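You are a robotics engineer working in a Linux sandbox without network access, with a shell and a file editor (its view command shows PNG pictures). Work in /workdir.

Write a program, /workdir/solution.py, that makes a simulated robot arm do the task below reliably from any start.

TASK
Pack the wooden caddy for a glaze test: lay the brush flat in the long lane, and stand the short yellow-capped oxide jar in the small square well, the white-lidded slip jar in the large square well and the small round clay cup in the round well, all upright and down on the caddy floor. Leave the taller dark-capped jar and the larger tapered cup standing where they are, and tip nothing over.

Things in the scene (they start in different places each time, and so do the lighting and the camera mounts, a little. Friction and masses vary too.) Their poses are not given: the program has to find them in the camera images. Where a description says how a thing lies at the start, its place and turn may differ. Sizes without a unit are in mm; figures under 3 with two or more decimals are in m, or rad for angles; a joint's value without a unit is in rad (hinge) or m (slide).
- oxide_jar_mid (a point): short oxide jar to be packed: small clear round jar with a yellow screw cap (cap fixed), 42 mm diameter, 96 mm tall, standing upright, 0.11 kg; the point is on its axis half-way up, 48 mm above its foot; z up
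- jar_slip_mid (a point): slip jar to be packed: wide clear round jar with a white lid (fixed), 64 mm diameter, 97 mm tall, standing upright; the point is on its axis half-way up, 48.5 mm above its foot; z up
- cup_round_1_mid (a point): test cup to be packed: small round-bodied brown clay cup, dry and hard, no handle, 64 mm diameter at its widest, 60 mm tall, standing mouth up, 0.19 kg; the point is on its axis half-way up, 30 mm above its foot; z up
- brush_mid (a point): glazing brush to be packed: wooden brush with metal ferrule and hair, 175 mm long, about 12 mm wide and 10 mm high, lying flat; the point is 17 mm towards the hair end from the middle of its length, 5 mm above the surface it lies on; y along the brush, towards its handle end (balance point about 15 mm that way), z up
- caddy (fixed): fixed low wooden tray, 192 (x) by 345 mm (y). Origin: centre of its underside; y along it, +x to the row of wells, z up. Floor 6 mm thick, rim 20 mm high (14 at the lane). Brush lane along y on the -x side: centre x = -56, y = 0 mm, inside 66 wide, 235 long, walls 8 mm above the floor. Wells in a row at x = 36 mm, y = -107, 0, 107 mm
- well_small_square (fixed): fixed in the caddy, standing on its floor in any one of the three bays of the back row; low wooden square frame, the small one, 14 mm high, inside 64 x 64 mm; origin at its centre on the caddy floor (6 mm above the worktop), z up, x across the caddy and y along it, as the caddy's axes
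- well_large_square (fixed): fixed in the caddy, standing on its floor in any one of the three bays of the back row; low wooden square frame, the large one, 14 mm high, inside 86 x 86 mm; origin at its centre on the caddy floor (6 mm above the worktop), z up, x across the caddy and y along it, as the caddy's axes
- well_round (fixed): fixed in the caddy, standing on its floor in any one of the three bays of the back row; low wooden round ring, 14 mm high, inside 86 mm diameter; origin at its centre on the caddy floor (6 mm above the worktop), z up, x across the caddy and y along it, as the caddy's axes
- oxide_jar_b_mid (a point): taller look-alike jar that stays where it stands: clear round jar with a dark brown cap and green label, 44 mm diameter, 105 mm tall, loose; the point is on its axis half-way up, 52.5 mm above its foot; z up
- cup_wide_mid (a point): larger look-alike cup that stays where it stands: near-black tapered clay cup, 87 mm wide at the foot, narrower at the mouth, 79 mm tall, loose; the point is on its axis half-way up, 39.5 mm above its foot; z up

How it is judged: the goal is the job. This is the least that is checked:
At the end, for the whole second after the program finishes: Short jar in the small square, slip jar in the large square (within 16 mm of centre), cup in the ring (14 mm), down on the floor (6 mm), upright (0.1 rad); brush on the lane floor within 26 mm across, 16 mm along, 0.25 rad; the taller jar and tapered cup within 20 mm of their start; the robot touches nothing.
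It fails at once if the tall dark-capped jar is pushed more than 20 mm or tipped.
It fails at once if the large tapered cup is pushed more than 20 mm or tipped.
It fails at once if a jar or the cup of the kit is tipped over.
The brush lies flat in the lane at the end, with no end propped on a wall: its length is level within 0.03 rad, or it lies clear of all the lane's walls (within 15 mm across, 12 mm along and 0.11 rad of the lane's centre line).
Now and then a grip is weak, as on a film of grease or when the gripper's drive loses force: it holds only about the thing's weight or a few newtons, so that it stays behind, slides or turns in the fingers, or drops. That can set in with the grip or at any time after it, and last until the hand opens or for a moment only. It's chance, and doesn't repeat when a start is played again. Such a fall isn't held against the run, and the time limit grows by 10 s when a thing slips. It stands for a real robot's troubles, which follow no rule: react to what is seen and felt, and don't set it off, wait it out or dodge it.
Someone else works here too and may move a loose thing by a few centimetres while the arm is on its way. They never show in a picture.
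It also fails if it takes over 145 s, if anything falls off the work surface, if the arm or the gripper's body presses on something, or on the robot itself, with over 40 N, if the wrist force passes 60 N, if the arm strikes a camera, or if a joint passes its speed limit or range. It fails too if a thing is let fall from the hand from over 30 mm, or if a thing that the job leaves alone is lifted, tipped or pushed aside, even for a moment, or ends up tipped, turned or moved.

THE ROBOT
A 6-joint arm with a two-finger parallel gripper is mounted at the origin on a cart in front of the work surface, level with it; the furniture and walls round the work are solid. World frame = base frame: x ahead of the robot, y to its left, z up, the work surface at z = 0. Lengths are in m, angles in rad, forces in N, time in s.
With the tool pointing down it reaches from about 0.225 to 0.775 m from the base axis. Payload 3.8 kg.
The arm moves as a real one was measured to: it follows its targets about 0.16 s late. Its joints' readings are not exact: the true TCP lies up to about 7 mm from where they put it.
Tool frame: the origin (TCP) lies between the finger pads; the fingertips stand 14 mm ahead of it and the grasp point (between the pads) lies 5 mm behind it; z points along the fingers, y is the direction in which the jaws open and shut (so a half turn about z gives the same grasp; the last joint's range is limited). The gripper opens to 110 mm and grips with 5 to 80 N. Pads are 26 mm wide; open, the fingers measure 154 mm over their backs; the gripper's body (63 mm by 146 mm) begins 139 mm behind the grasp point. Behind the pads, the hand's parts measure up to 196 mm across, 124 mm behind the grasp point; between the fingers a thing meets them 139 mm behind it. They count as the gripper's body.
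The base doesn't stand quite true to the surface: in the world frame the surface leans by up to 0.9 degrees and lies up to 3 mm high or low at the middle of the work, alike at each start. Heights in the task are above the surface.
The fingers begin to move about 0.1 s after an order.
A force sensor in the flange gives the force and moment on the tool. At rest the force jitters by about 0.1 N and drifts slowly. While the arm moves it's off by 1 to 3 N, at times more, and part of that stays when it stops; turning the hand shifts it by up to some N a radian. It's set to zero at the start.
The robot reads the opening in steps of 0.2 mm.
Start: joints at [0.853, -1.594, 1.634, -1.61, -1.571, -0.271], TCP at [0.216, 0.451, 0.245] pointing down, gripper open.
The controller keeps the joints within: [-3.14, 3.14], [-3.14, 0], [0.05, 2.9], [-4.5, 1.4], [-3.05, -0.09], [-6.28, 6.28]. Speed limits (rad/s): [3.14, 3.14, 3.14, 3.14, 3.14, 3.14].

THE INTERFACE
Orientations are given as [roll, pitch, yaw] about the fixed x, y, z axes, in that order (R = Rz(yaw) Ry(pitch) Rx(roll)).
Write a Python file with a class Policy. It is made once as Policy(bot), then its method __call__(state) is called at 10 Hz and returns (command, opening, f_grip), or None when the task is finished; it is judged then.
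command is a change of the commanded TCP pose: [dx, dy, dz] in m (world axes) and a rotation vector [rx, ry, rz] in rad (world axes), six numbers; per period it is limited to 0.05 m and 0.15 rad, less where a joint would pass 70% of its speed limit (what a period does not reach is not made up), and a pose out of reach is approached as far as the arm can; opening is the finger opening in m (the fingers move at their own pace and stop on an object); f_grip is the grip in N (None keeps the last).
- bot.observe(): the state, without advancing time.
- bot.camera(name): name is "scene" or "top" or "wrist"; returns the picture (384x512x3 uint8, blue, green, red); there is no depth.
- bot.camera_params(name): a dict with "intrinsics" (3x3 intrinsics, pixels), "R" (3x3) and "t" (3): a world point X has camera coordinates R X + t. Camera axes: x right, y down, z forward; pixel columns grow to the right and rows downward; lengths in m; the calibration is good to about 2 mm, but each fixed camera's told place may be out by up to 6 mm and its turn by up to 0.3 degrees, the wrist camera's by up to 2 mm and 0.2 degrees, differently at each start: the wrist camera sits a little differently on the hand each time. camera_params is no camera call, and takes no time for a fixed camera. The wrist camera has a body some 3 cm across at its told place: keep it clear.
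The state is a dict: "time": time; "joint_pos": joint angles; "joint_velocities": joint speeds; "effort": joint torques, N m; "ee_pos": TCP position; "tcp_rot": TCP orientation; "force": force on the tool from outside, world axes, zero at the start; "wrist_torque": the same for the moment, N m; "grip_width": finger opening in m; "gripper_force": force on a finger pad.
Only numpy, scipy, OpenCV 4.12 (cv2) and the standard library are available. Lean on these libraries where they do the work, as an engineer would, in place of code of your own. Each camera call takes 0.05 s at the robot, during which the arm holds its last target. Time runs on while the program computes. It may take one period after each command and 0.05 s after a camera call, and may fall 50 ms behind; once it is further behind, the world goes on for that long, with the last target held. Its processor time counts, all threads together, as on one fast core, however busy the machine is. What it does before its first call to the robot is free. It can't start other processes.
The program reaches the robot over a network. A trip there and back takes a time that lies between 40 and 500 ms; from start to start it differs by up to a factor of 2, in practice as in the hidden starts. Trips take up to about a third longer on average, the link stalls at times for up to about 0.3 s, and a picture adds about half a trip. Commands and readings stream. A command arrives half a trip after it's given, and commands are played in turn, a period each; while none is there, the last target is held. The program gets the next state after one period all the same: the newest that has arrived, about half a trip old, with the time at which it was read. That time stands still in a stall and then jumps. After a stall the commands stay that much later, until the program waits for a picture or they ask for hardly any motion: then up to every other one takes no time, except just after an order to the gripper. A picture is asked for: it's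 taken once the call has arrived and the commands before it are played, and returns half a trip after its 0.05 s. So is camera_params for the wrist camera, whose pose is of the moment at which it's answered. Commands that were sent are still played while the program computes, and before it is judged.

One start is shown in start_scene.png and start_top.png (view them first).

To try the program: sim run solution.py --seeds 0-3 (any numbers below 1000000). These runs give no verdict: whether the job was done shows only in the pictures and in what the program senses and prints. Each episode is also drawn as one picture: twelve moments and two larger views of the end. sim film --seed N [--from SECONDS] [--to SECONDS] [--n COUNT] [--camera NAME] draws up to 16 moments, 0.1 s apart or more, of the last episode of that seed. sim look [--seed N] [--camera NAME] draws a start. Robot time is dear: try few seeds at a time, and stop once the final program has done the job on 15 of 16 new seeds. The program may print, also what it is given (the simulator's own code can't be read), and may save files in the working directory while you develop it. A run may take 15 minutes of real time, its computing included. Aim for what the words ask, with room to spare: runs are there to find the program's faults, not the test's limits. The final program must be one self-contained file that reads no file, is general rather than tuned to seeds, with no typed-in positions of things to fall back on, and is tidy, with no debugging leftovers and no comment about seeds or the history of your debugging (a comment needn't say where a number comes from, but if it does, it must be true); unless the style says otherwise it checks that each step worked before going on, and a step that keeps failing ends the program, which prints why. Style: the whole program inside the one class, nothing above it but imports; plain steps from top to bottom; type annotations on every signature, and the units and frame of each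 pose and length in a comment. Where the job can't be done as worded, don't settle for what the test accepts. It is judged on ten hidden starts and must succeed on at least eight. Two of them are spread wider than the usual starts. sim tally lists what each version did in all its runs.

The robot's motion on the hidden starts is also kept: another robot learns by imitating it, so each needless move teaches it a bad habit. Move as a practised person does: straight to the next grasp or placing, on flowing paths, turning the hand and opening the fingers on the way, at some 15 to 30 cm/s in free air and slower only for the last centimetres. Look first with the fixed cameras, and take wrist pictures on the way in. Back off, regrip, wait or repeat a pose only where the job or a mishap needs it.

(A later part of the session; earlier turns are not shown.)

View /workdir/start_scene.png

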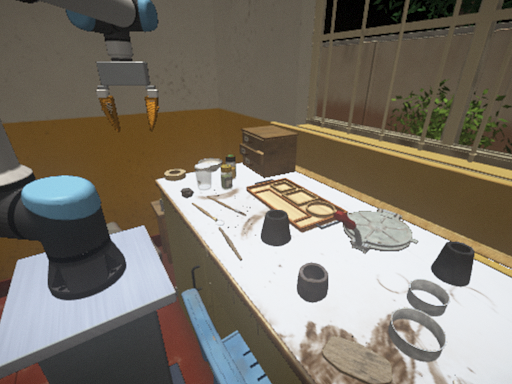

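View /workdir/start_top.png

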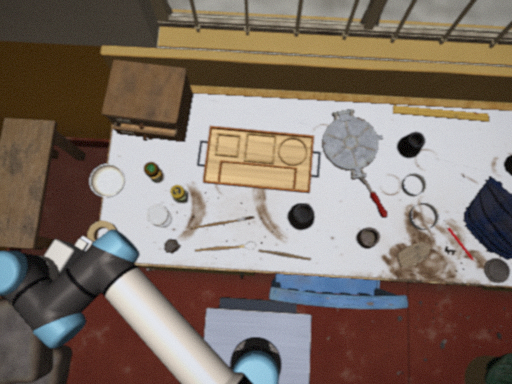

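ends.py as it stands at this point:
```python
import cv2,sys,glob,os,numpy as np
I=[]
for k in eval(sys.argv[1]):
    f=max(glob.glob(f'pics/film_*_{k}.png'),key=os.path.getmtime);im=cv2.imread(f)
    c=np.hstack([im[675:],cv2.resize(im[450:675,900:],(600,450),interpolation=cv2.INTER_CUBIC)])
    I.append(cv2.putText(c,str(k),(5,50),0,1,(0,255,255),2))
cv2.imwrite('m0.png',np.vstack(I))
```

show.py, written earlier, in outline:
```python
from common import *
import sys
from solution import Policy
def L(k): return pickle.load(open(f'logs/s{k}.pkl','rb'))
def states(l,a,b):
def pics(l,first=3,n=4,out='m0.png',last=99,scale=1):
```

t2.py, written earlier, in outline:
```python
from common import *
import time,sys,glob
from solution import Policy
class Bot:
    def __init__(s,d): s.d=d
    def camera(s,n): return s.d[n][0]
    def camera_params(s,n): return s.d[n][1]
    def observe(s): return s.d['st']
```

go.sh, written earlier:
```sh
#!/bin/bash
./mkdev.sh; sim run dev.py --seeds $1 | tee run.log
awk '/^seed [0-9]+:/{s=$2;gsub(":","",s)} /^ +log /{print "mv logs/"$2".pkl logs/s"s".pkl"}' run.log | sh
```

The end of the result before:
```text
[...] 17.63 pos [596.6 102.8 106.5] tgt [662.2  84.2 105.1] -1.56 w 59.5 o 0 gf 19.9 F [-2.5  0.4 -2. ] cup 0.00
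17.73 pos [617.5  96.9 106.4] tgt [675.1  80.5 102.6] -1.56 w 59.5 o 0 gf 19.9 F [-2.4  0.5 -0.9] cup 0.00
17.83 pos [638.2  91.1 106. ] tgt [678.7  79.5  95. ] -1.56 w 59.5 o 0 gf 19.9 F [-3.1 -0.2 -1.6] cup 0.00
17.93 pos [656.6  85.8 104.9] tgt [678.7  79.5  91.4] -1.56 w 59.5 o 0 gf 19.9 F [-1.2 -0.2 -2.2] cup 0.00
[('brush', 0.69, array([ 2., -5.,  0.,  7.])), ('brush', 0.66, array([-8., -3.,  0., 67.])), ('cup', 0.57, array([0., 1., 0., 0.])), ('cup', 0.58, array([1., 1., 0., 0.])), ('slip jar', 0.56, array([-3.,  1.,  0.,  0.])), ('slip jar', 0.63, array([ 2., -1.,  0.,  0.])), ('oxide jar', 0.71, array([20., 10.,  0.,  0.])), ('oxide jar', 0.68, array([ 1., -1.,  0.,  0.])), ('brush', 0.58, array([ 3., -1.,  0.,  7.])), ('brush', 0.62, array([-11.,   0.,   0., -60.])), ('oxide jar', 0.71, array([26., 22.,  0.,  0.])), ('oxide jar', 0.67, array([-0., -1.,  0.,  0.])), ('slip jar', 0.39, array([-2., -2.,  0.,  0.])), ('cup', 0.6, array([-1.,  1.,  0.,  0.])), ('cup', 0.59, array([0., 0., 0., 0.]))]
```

```bash
cd /workdir && md5sum solution.py; awk 'length>122' solution.py; sim run solution.py --seeds 200-203 && python3 ends.py 'range(200,204)'
```

View /workdir/m0.png

```text
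d2e290f7181f4e86e8fd815be179a19d  solution.py
seed 200: ran (32.87 s, 0.82 s of it while the program computed)
  peaks (forces smoothed over 0.04 s; joint_speed as a share of its limit): {'wrist_N': 4.83, 'joint_speed': 0.32}
  printed:
    7.8 s, brush: packed, 1 mm from the middle of its place
    14.6 s, cup: packed, 1 mm from the middle of its place
    23.1 s, oxide jar: packed, 2 mm from the middle of its place
    30.5 s, slip jar: packed, 1 mm from the middle of its place
    Packed: each thing was seen in its place.
seed 201: ran (32.03 s, 0.8 s of it while the program computed)
  peaks (forces smoothed over 0.04 s; joint_speed as a share of its limit): {'wrist_N': 5.48, 'joint_speed': 0.32}
  printed:
    7.5 s, brush: packed, 2 mm from the middle of its place
    14.8 s, slip jar: packed, 1 mm from the middle of its place
    22.1 s, oxide jar: packed, 1 mm from the middle of its place
    29.8 s, cup: packed, 1 mm from the middle of its place
    Packed: each thing was seen in its place.
seed 202: ran (32.5 s, 0.71 s of it while the program computed)
  peaks (forces smoothed over 0.04 s; joint_speed as a share of its limit): {'wrist_N': 4.08, 'joint_speed': 0.36}
  printed:
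    7.6 s, brush: packed, 8 mm from the middle of its place
    14.9 s, oxide jar: packed, 1 mm from the middle of its place
    22.1 s, slip jar: packed, 1 mm from the middle of its place
    30.2 s, cup: packed, 1 mm from the middle of its place
    Packed: each thing was seen in its place.
seed 203: ran (32.64 s, 0.71 s of it while the program computed)
  peaks (forces smoothed over 0.04 s; joint_speed as a share of its limit): {'wrist_N': 5.68, 'joint_speed': 0.28}; upsets: ['oxide_jar was moved 23 mm at 24.6 s']
  printed:
    7.7 s, brush: packed, 2 mm from the middle of its place
    14.9 s, cup: packed, 1 mm from the middle of its place
    21.9 s, slip jar: packed, 1 mm from the middle of its place
    30.4 s, oxide jar: packed, 2 mm from the middle of its place
    Packed: each thing was seen in its place.
seed 200 drawn, picture: /workdir/pics/film_82_200.png
seed 201 drawn, picture: /workdir/pics/film_82_201.png
seed 202 drawn, picture: /workdir/pics/film_82_202.png
seed 203 drawn, picture: /workdir/pics/film_82_203.png
4 run
```

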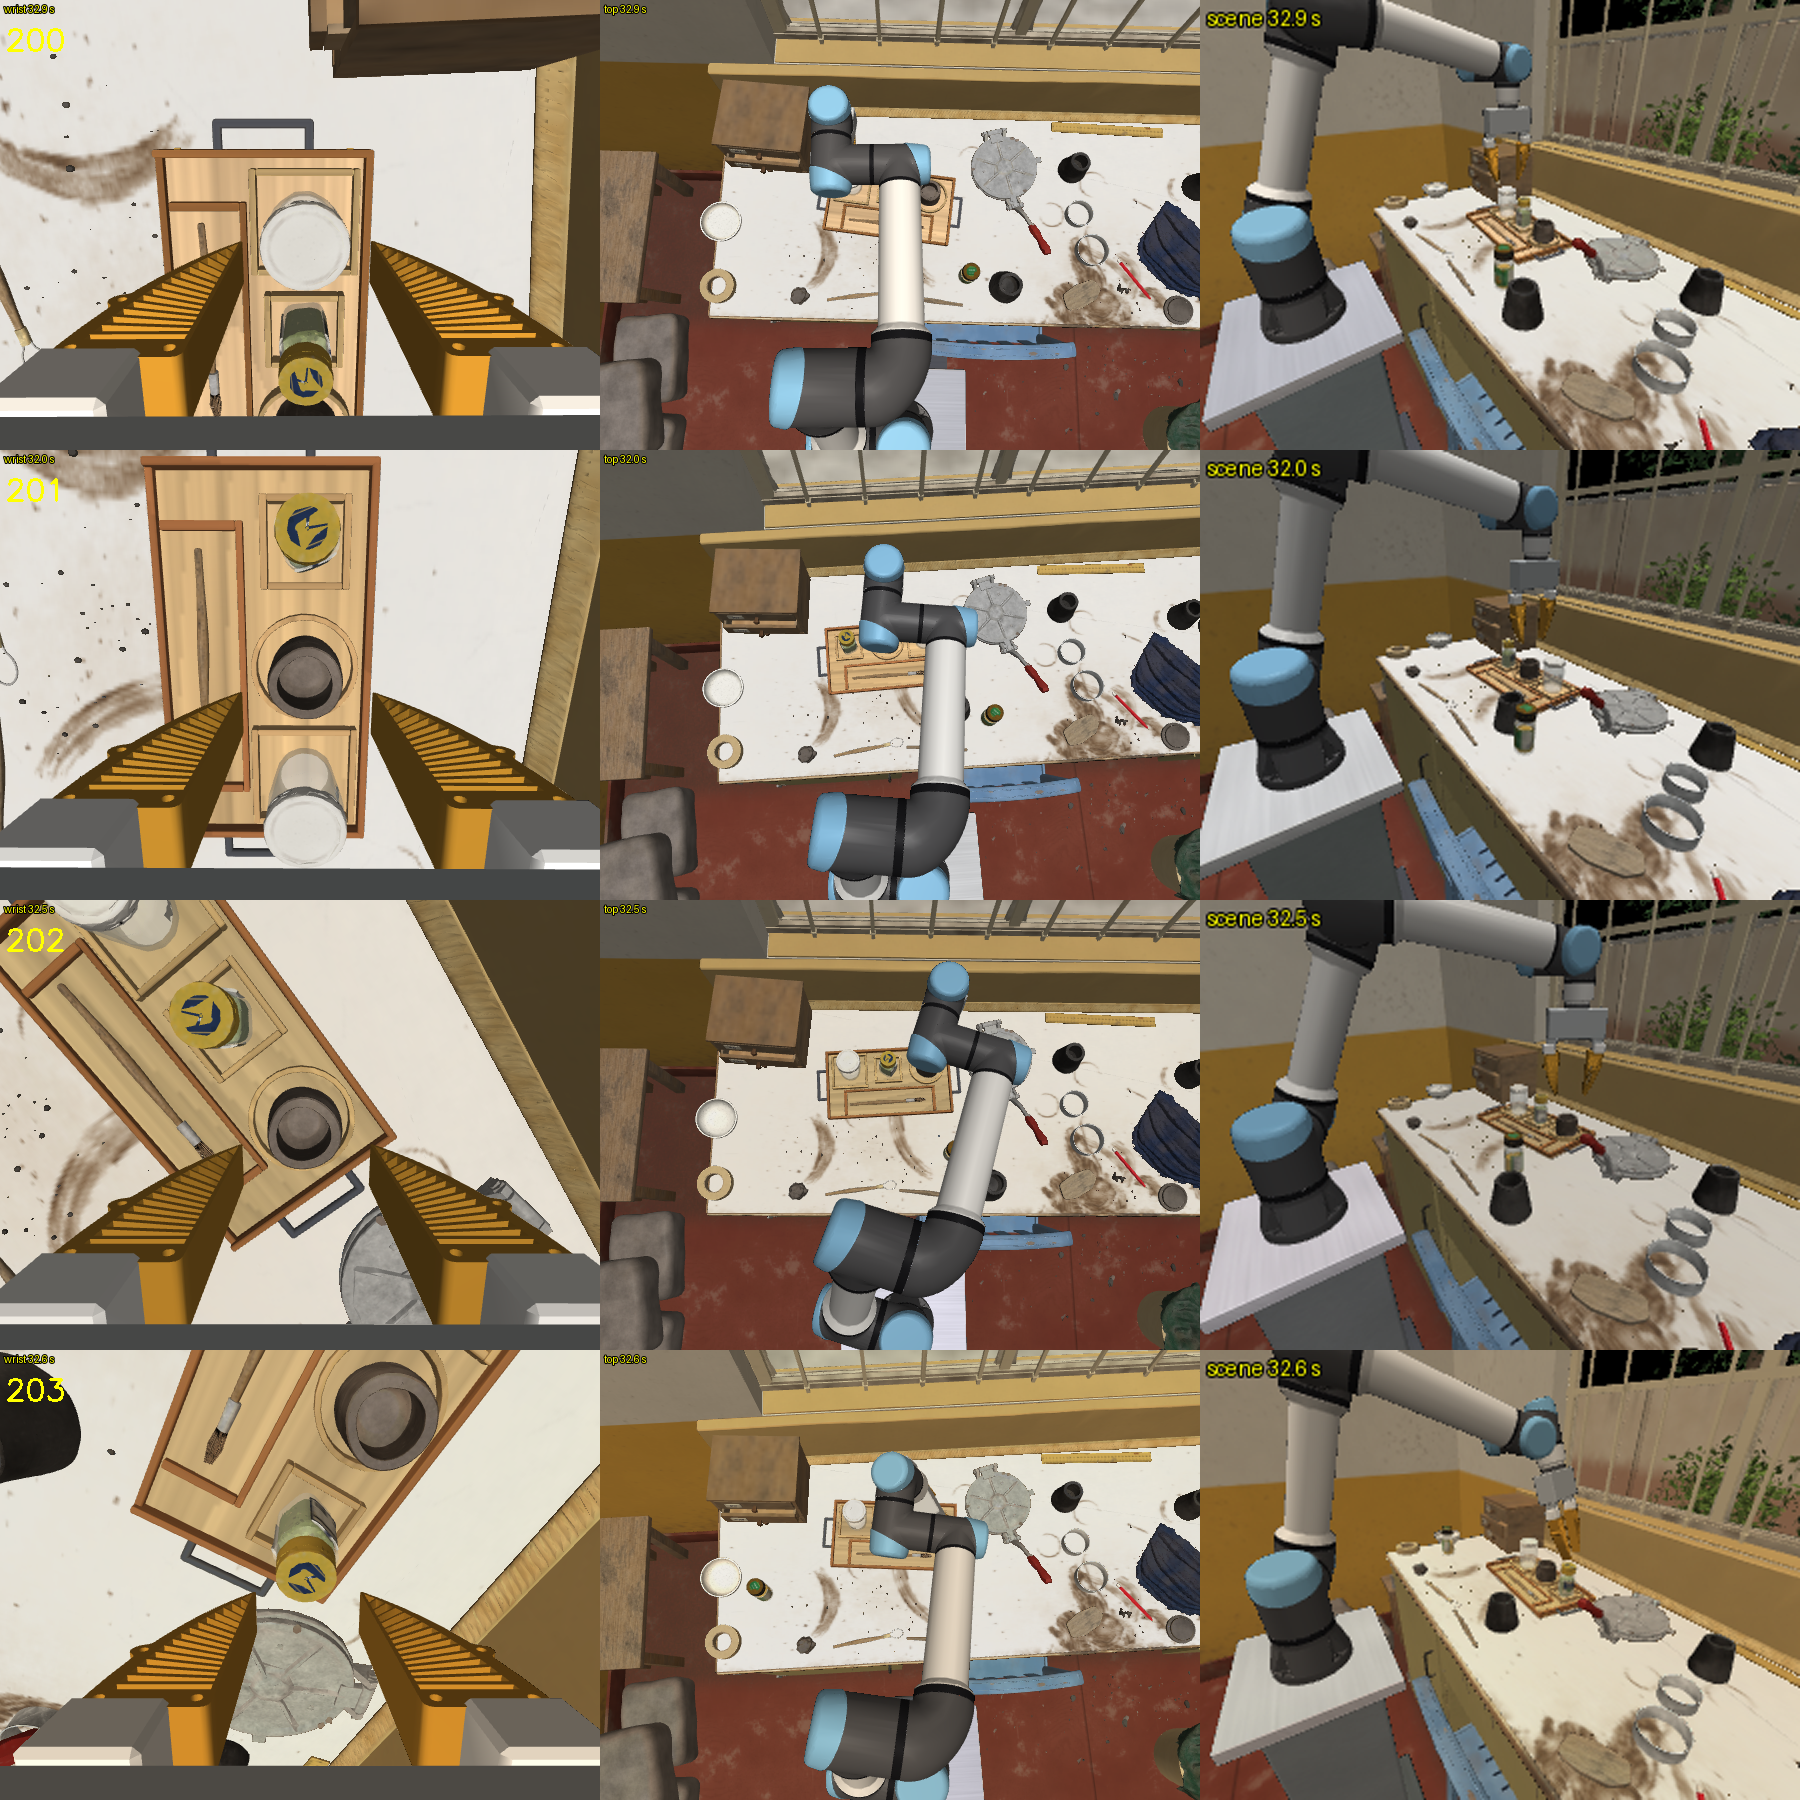

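```bash
cd /workdir && sim run solution.py --seeds 204-207 && python3 ends.py 'range(204,208)'
```

View /workdir/m0.png

```text
seed 204: ran (33.47 s, 0.78 s of it while the program computed)
  peaks (forces smoothed over 0.04 s; joint_speed as a share of its limit): {'wrist_N': 5.69, 'joint_speed': 0.37}
  printed:
    7.6 s, brush: packed, 2 mm from the middle of its place
    14.5 s, slip jar: packed, 1 mm from the middle of its place
    23.5 s, oxide jar: packed, 1 mm from the middle of its place
    31.2 s, cup: packed, 1 mm from the middle of its place
    Packed: each thing was seen in its place.
seed 205: ran (32.3 s, 0.76 s of it while the program computed)
  peaks (forces smoothed over 0.04 s; joint_speed as a share of its limit): {'wrist_N': 3.93, 'joint_speed': 0.38}; upsets: ['oxide_jar was moved 21 mm at 9.0 s']
  printed:
    7.7 s, brush: packed, 2 mm from the middle of its place
    14.3 s, oxide jar: packed, 1 mm from the middle of its place
    22.6 s, cup: packed, 2 mm from the middle of its place
    30.1 s, slip jar: packed, 1 mm from the middle of its place
    Packed: each thing was seen in its place.
seed 206: ran (38.26 s, 0.69 s of it while the program computed)
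  peaks (forces smoothed over 0.04 s; joint_speed as a share of its limit): {'wrist_N': 35.78, 'joint_speed': 0.36}; upsets: ['oxide_jar was moved 22 mm at 9.3 s']
  printed:
    7.6 s, brush: packed, 1 mm from the middle of its place
    15.3 s, oxide jar: packed, 1 mm from the middle of its place
    18.8 s, cup: the hand met something
    19.4 s, cup: the hand met something
    28.3 s, cup: packed, 1 mm from the middle of its place
    36.0 s, slip jar: packed, 1 mm from the middle of its place
    Packed: each thing was seen in its place.
seed 207: ran (31.52 s, 0.77 s of it while the program computed)
  peaks (forces smoothed over 0.04 s; joint_speed as a share of its limit): {'wrist_N': 4.5, 'joint_speed': 0.32}; upsets: ['oxide_jar was moved 16 mm at 4.0 s']
  printed:
    7.2 s, brush: packed, 3 mm from the middle of its place
    14.0 s, cup: packed, 1 mm from the middle of its place
    22.2 s, slip jar: packed, 1 mm from the middle of its place
    29.3 s, oxide jar: packed, 1 mm from the middle of its place
    Packed: each thing was seen in its place.
seed 204 drawn, picture: /workdir/pics/film_86_204.png
seed 205 drawn, picture: /workdir/pics/film_86_205.png
seed 206 drawn, picture: /workdir/pics/film_86_206.png
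seed 207 drawn, picture: /workdir/pics/film_86_207.png
4 run
```

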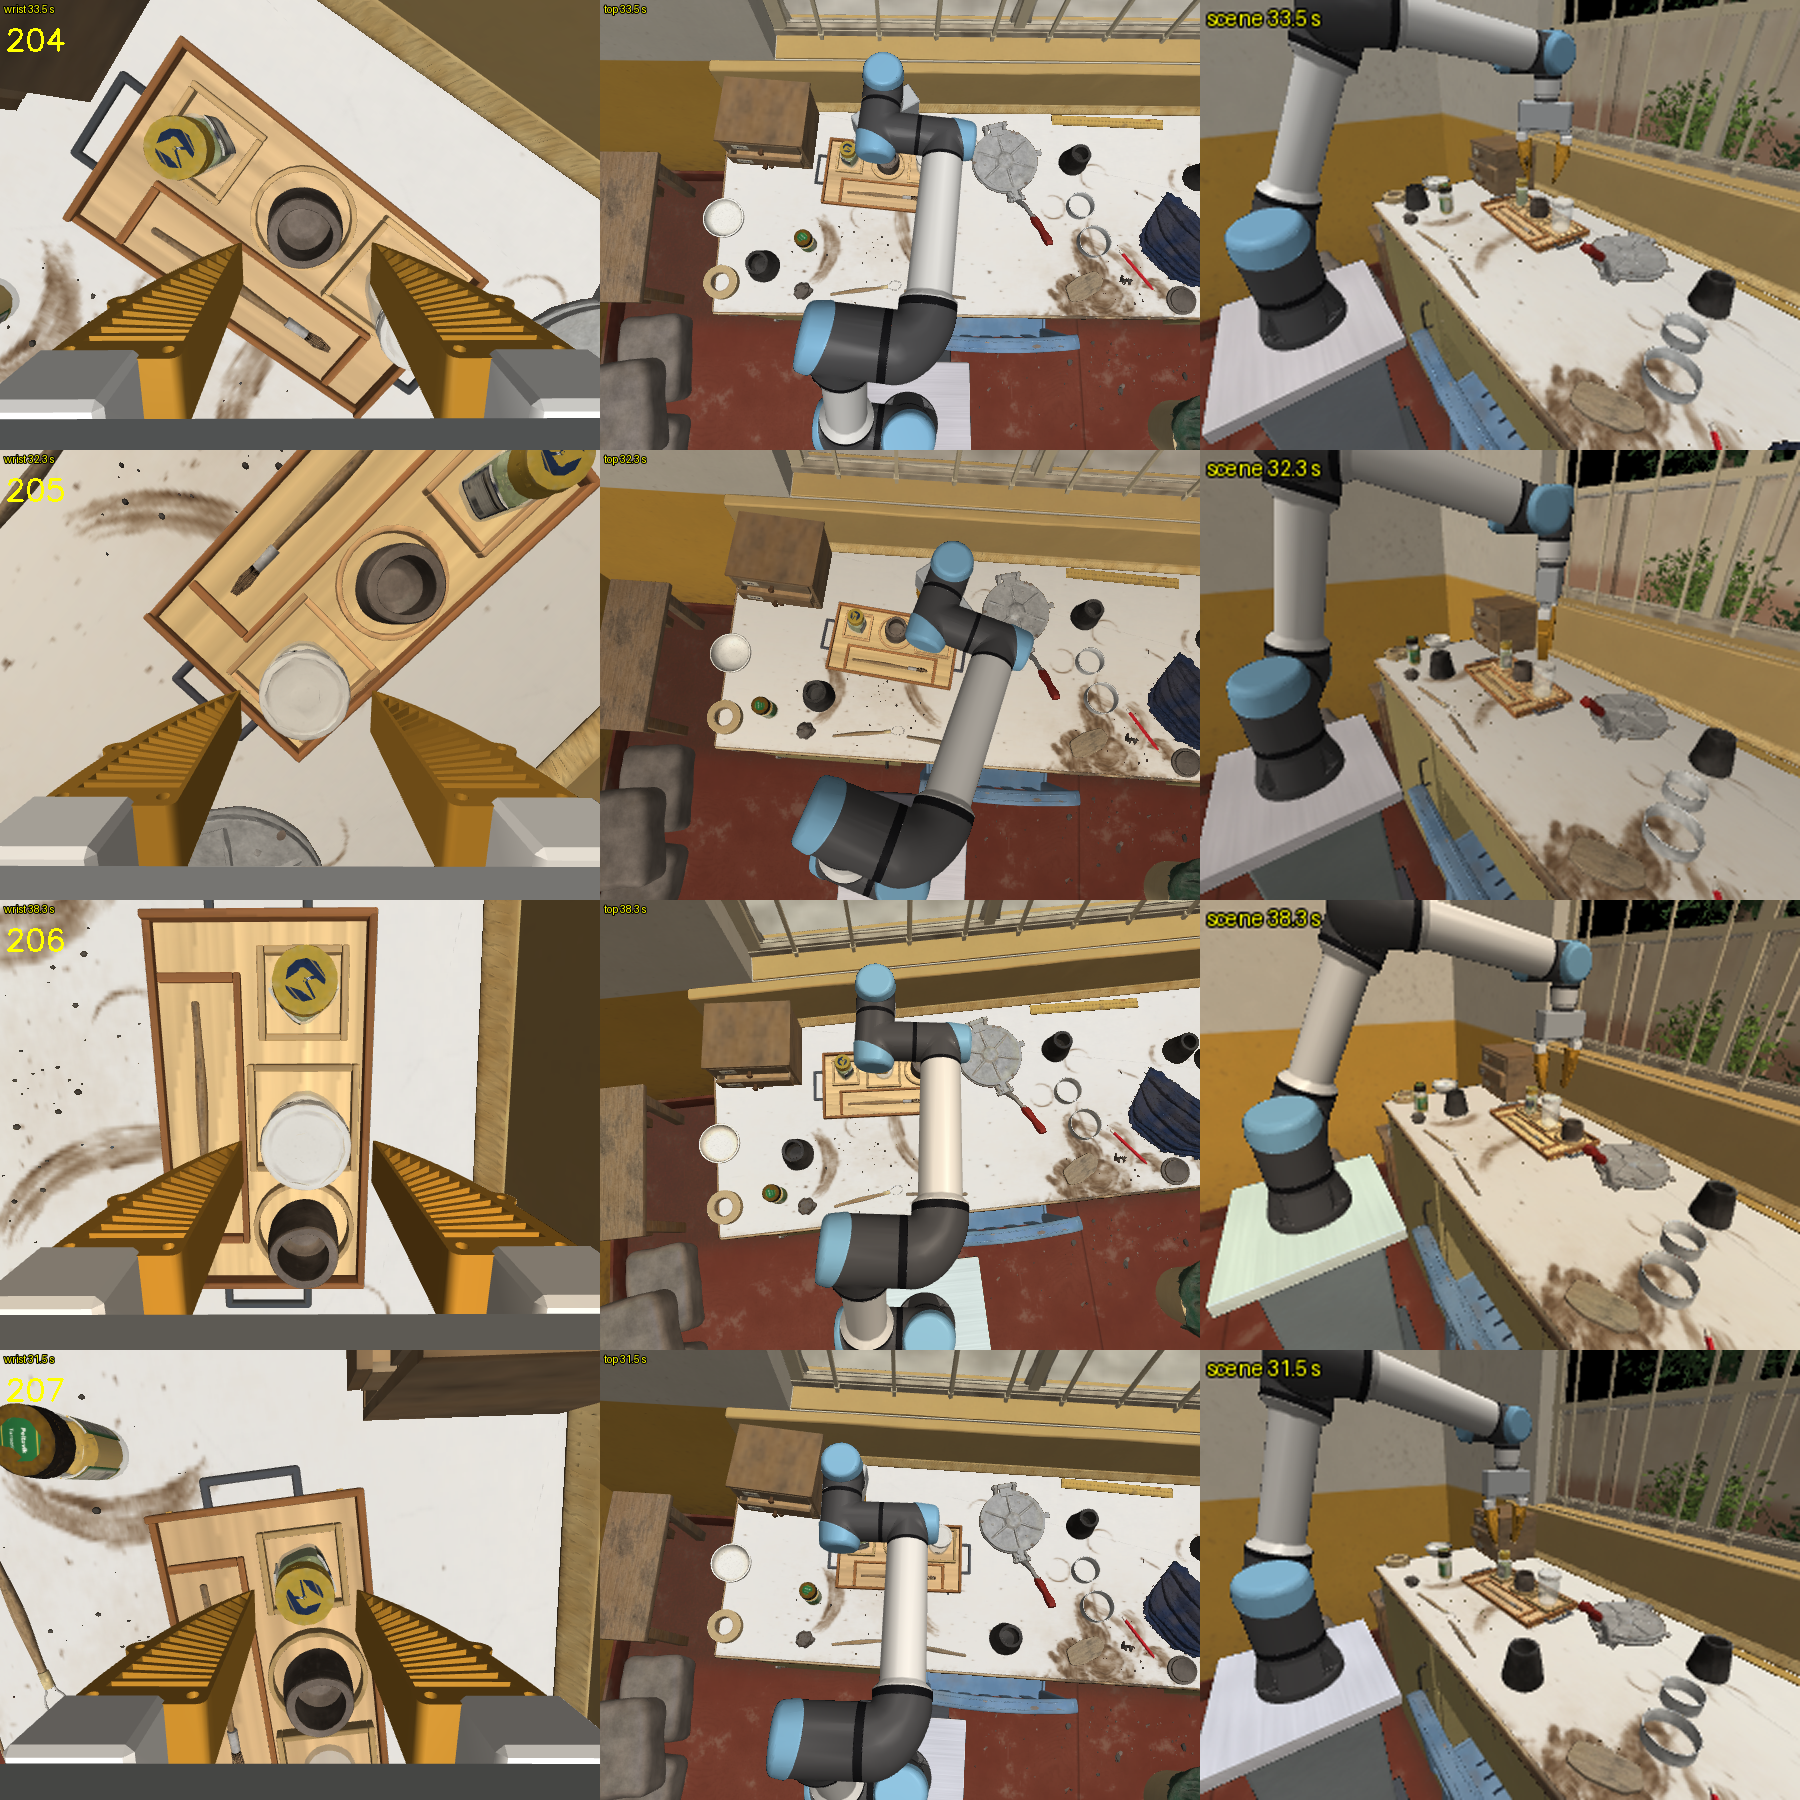

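```bash
cd /workdir && sim film --seed 206 --from 17.2 --to 20.2 --n 12 --camera wrist | tee f.log; cp $(grep -o '/workdir/pics/[a-z_0-9]*.png' f.log | tail -1) m1.png;  sim film --seed 206 --from 17.2 --to 20.2 --n 12 --camera scene | tee f.log; cp $(grep -o '/workdir/pics/[a-z_0-9]*.png' f.log | tail -1) m2.png; export OMP_NUM_THREADS=1; ./go.sh 206-206; python3 -c "
from show import *
l=L(206);states(l,17,20.5);print(np.round(l['fixtures'],3))"
```

View /workdir/m1.png

View /workdir/m2.png

```text
picture: /workdir/pics/part_4_206.png
picture: /workdir/pics/part_5_206.png
seed 206: ran (38.66 s, 0.73 s of it while the program computed)
  peaks (forces smoothed over 0.04 s; joint_speed as a share of its limit): {'wrist_N': 21.78, 'joint_speed': 0.37}; upsets: ['oxide_jar was moved 22 mm at 9.4 s']
  printed:
    7.7 s, brush: packed, 1 mm from the middle of its place
    15.5 s, oxide jar: packed, 4 mm from the middle of its place
    19.1 s, cup: the hand met something
    19.7 s, cup: the hand met something
    28.7 s, cup: packed, 1 mm from the middle of its place
    36.4 s, slip jar: packed, 0 mm from the middle of its place
    Packed: each thing was seen in its place.
    log 27422086
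seed 206 drawn, picture: /workdir/pics/film_87_206.png
1 run
17.00 pos [589.5 253.3 153.6] tgt [570.7 345.  151.5] -1.62 w 85.7 o 94 gf 0.0 F [-1.7 -0.1 -0.7] None 0.00
17.09 pos [581.1 276.5 153.4] tgt [570.6 363.5 148.9] -1.62 w 92.9 o 94 gf 0.0 F [-1.1 -0.3  1.3] None 0.00
17.20 pos [575.3 305.  153. ] tgt [570.5 373.4 141.3] -1.62 w 93.9 o 94 gf 0.0 F [-0.9 -0.7  0.6] None 0.00
17.31 pos [572.5 332.3 152. ] tgt [570.5 375.9 127. ] -1.62 w 93.9 o 94 gf 0.0 F [-0.4  0.3  1. ] None 0.00
17.40 pos [571.5 351.3 149.8] tgt [570.5 376.  117. ] -1.62 w 93.9 o 94 gf 0.0 F [0.2 0.7 1.7] None 0.00
17.49 pos [571.  364.5 144.7] tgt [570.5 376.  113.4] -1.62 w 93.9 o 94 gf 0.0 F [-0.2  1.2  0.9] None 0.00
17.61 pos [570.7 372.7 132.6] tgt [568.7 377.3 110.9] -1.62 w 93.9 o 94 gf 0.0 F [0.9 1.2 0.2] None 0.03
17.89 pos [570.4 375.9 114.5] tgt [567.2 378.4 101.9] -1.62 w 93.9 o 94 gf 0.0 F [ 0.  -0.1  0.5] None 0.00
17.99 pos [570.3 376.1 113.4] tgt [567.  378.5  86.2] -1.62 w 93.9 o 94 gf 0.0 F [ 0.1 -0.2  0.8] None 0.00
18.09 pos [569.3 377.  110.6] tgt [567.  378.5  68.3] -1.62 w 93.9 o 94 gf 0.0 F [-0.   0.5  1.9] None 0.00
18.18 pos [568.3 377.8 105. ] tgt [567.  378.5  56.3] -1.62 w 93.9 o 94 gf 0.0 F [-0.2  1.1  1.6] None 0.00
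18.30 pos [567.6 378.5  89.3] tgt [567.  378.5  48.8] -1.62 w 93.9 o 94 gf 0.0 F [ 0.9 -0.6  1.1] None 0.00
18.40 pos [567.2 378.5  74.3] tgt [567.  378.5  44. ] -1.62 w 93.9 o 94 gf 0.0 F [ 0.  -0.  -0.9] None 0.00
18.49 pos [567.1 378.5  62.7] tgt [567.  378.5  42.2] -1.62 w 93.9 o 94 gf 0.0 F [ 0.4 -0.3 -0.6] None 0.00
18.60 pos [567.  378.5  52.9] tgt [567.  378.5  40.4] -1.62 w 93.9 o 94 gf 1.7 F [-2.7 -0.3  4.7] None 0.00
18.70 pos [567.2 378.8  47.7] tgt [567.  378.5  42.2] -1.62 w 93.9 o 94 gf 5.2 F [-7.8 -1.5 11.7] None 0.00
18.79 pos [566.7 379.   44.6] tgt [567.  378.5  44. ] -1.62 w 93.9 o 94 gf 6.9 F [-12.1  -1.1  15. ] None 0.00
18.90 pos [566.8 379.2  43.1] tgt [567.  378.5  48.8] -1.62 w 93.8 o 94 gf 8.2 F [-14.3  -1.8  17.6] None 0.00
19.00 pos [566.7 379.2  43.4] tgt [567.  378.5  56.3] -1.62 w 93.8 o 94 gf 7.7 F [-13.3  -1.6  14.9] None 0.00
19.10 pos [566.4 379.1  44.8] tgt [567.  378.5  56.3] -1.62 w 93.8 o 94 gf 5.9 F [-10.9  -0.4   7.6] None 0.00
19.19 pos [566.  378.8  47.4] tgt [567.  378.5  59.8] -1.62 w 93.9 o 94 gf 3.4 F [-6.4 -0.3 -2.4] None 0.01
19.29 pos [566.3 378.6  52.2] tgt [567.  378.5  59.8] -1.62 w 93.9 o 94 gf 1.1 F [-2.6  0.  -1.3] None 0.00
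19.39 pos [566.7 378.5  55.3] tgt [567.  378.5  59.8] -1.62 w 93.9 o 94 gf 0.6 F [-1.5 -0.2 -1.2] None 0.00
19.49 pos [566.9 378.5  58. ] tgt [567.  378.5  59.8] -1.62 w 93.9 o 94 gf 0.2 F [-1.  -0.6 -0.4] None 0.00
19.60 pos [567.  378.5  59.3] tgt [567.  378.5  59.8] -1.62 w 93.9 o 94 gf 0.1 F [-0.1 -0.5 -0. ] None 0.00
19.68 pos [567.  378.5  59.6] tgt [567.  378.5  59.8] -1.62 w 93.9 o 94 gf 0.1 F [ 0.4 -0.7  0.1] None 0.00
19.79 pos [567.  378.5  59.7] tgt [567.  378.5  63.2] -1.62 w 93.9 o 94 gf 0.1 F [ 0.1 -0.5 -0.2] None 0.00
19.89 pos [567.  378.5  59.7] tgt [567.  378.5  72.2] -1.62 w 93.9 o 94 gf 0.1 F [-0.  -0.5 -0.1] None 0.00
20.00 pos [566.9 378.5  60.2] tgt [567.  378.5  87.7] -1.62 w 93.9 o 94 gf 0.0 F [ 0.1 -0.6 -0.5] None 0.00
20.09 pos [566.9 378.4  62.7] tgt [567.  378.5 109.4] -1.62 w 93.9 o 94 gf 0.0 F [ 0.3 -0.2 -0.5] None 0.00
20.19 pos [566.8 378.4  69.7] tgt [567.  378.4 135.5] -1.62 w 93.9 o 94 gf 0.0 F [ 0.2 -0.4 -0.2] None 0.00
20.29 pos [567.  378.5  81.9] tgt [567.  378.2 161.9] -1.62 w 93.9 o 94 gf 0.0 F [0.1 0.3 0.5] None 0.00
20.38 pos [567.1 378.5  97.9] tgt [567.  377.6 186.9] -1.62 w 93.9 o 94 gf 0.0 F [ 1.  -0.9 -1.4] None 0.00
20.49 pos [567.4 378.6 122.5] tgt [566.9 375.7 205.9] -1.62 w 93.9 o 110 gf 0.0 F [0.9 0.3 0. ] None 0.00
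[[ 0.759  0.6    0.     0.164  0.     0.005 -1.     0.2  ]
 [ 0.595  0.546  1.571  0.054  0.     0.005 -1.     0.2  ]
 [ 0.639  0.49   3.096  0.044  0.     0.005 -1.     0.2  ]
 [ 0.685  0.376  1.589  0.112  0.     0.005 -1.     0.2  ]
 [ 0.807  0.258  3.092  0.12   0.     0.005 -1.     0.2  ]
 [ 0.925  0.426 -1.559  0.174  0.     0.005 -1.     0.2  ]
 [ 0.691  0.354  0.     0.     0.     0.018 -1.     0.03 ]
 [ 0.337  0.286  0.     0.     0.     0.014 -1.     0.03 ]
 [ 0.442 -0.326  0.     0.     0.     0.015  0.168  0.198]
 [ 0.457 -0.322  0.     0.     0.     0.015  0.156  0.186]
 [ 0.473 -0.318  0.     0.     0.     0.015  0.144  0.174]
 [ 0.488 -0.314  0.     0.     0.     0.015  0.132  0.162]
 [ 0.503 -0.31   0.     0.     0.     0.015  0.119  0.149]
 [ 0.519 -0.305  0.     0.     0.     0.015  0.107  0.137]
 [ 0.534 -0.301  0.     0.     0.     0.015 -1.     0.125]
 [ 0.549 -0.297  0.     0.     0.     0.015 -1.     0.113]
 [ 0.564 -0.293  0.     0.     0.     0.015 -1.     0.101]
 [ 0.596 -0.284  0.     0.     0.     0.022 -1.     0.04 ]
 [ 0.698 -0.257  0.     0.     0.     0.09  -1.     0.04 ]]
```

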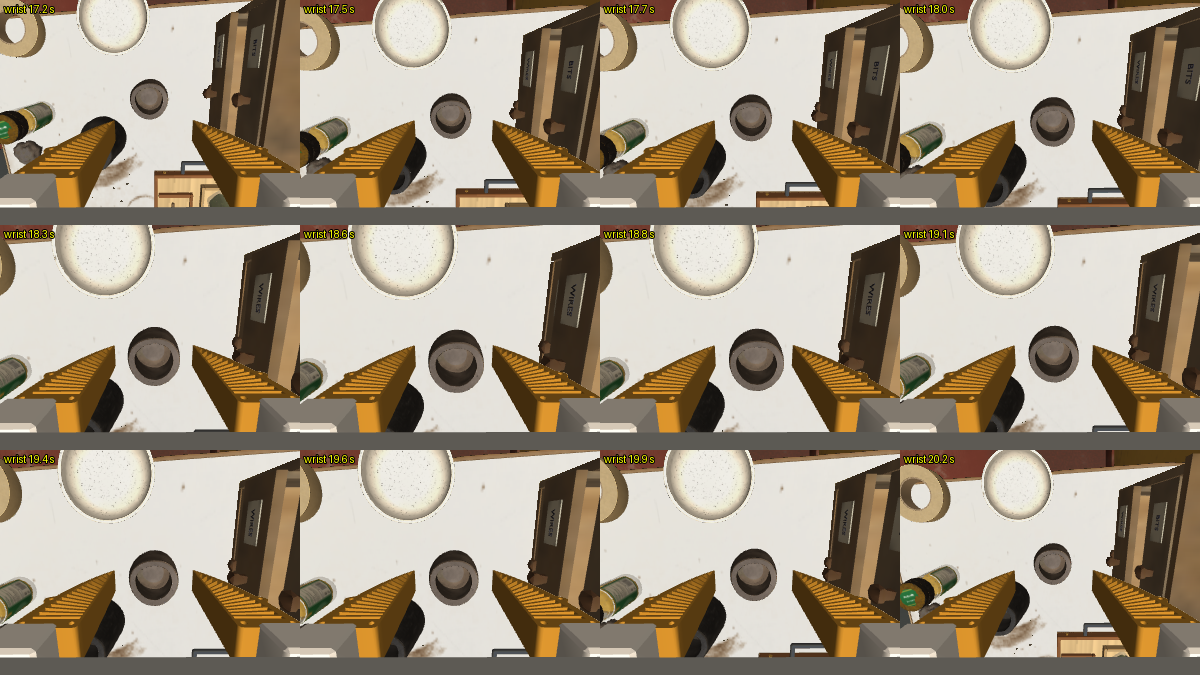

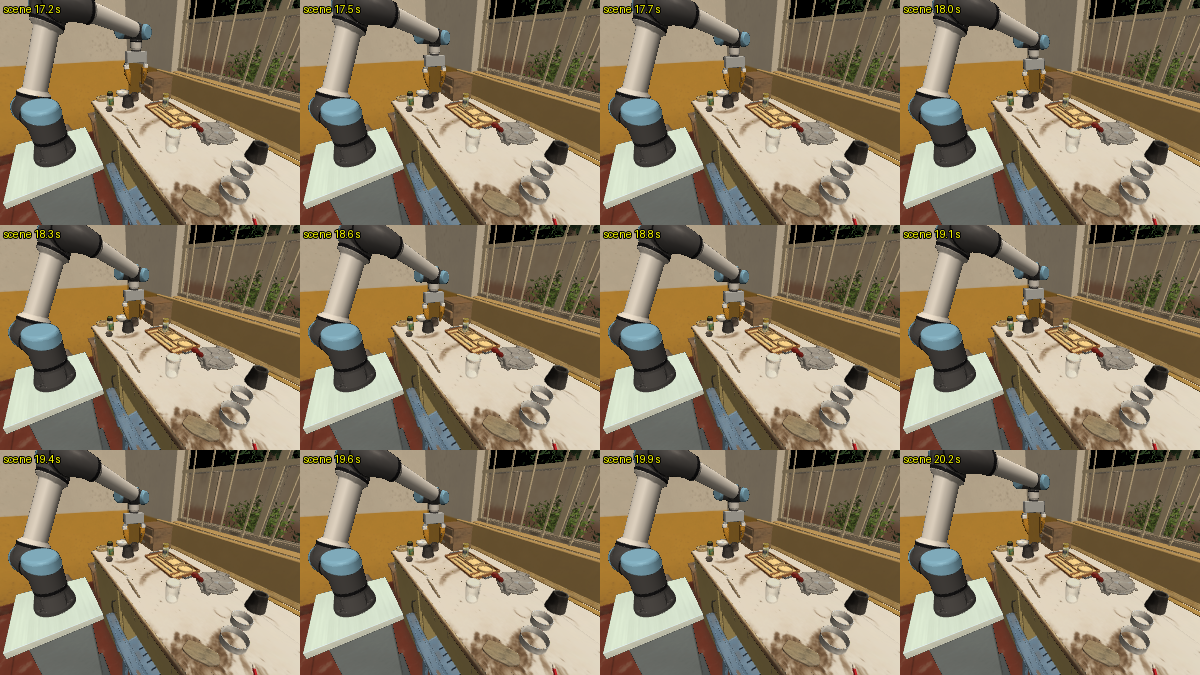

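```bash
cd /workdir && export OMP_NUM_THREADS=1; python3 -c "
from show import *
l=L(206);print([(i,round(v[0],1)) for i,v in enumerate(l['views'])])
I=[cv2.resize(l['views'][i][1],None,fx=1.5,fy=1.5) for i in (9,10)]
t,a,la,ta=l['views'][0];o=ortho(a,dict(intrinsics=la,R=ta[:,:3],t=ta[:,3]),.1,x0=.5,x1=.95,y0=.1,y1=.6,res=.45/576)[:576]
for x,y,a,hx,hy,rr,lo,hi in l['fixtures']:
    px=lambda p:(int((.6-p[1])/(.45/576)),int((.95-p[0])/(.45/576)));e=hx*np.r_[np.cos(a),np.sin(a)];cv2.line(o,px((x,y)+e),px((x,y)-e),(255,255,0),1)
print(-ta[:,:3].T@ta[:,3])
cv2.imwrite('m0.png',np.hstack(I+[o]))
import t2
for k in range(24):
    f=t2.start(k)[0].fixtures;f=f[(f[:,7]==.2)&(abs(f[:,1]-.38)<.1)&(f[:,0]<.8)&(abs(np.sin(f[:,2]))>.9)&(f[:,3]>.04)];print(k,np.round(f[:,[0,1,3]],3).tolist(),end='; ')
"
```

View /workdir/m0.png

```text
[(0, 0.0), (1, 0.0), (2, 0.0), (3, 3.5), (4, 6.3), (5, 7.7), (6, 9.8), (7, 14.1), (8, 15.5), (9, 17.6), (10, 21.1), (11, 22.5), (12, 27.3), (13, 28.7), (14, 31.0), (15, 35.2), (16, 36.4)]
[0.2292 0.0421 1.3728]
0 [[0.658, 0.352, 0.092]]; 1 [[0.674, 0.376, 0.112]]; 2 [[0.686, 0.374, 0.114]]; 3 [[0.66, 0.368, 0.112]]; 4 [[0.674, 0.372, 0.112]]; 5 [[0.678, 0.37, 0.114]]; 6 [[0.676, 0.37, 0.114]]; 7 [[0.68, 0.372, 0.112]]; 8 [[0.678, 0.368, 0.112]]; 9 [[0.686, 0.372, 0.112]]; 10 [[0.684, 0.372, 0.112]]; 11 [[0.67, 0.368, 0.112]]; 12 [[0.684, 0.344, 0.084]]; 13 [[0.696, 0.344, 0.084]]; 14 [[0.674, 0.376, 0.112]]; 15 [[0.686, 0.346, 0.086]]; 16 [[0.68, 0.35, 0.098]]; 17 [[0.672, 0.372, 0.112]]; 18 [[0.654, 0.366, 0.102]]; 19 [[0.688, 0.346, 0.082]]; 20 [[0.68, 0.368, 0.112]]; 21 [[0.692, 0.348, 0.084]]; 22 [[0.678, 0.366, 0.114]]; 23 [[0.658, 0.358, 0.102]];
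```

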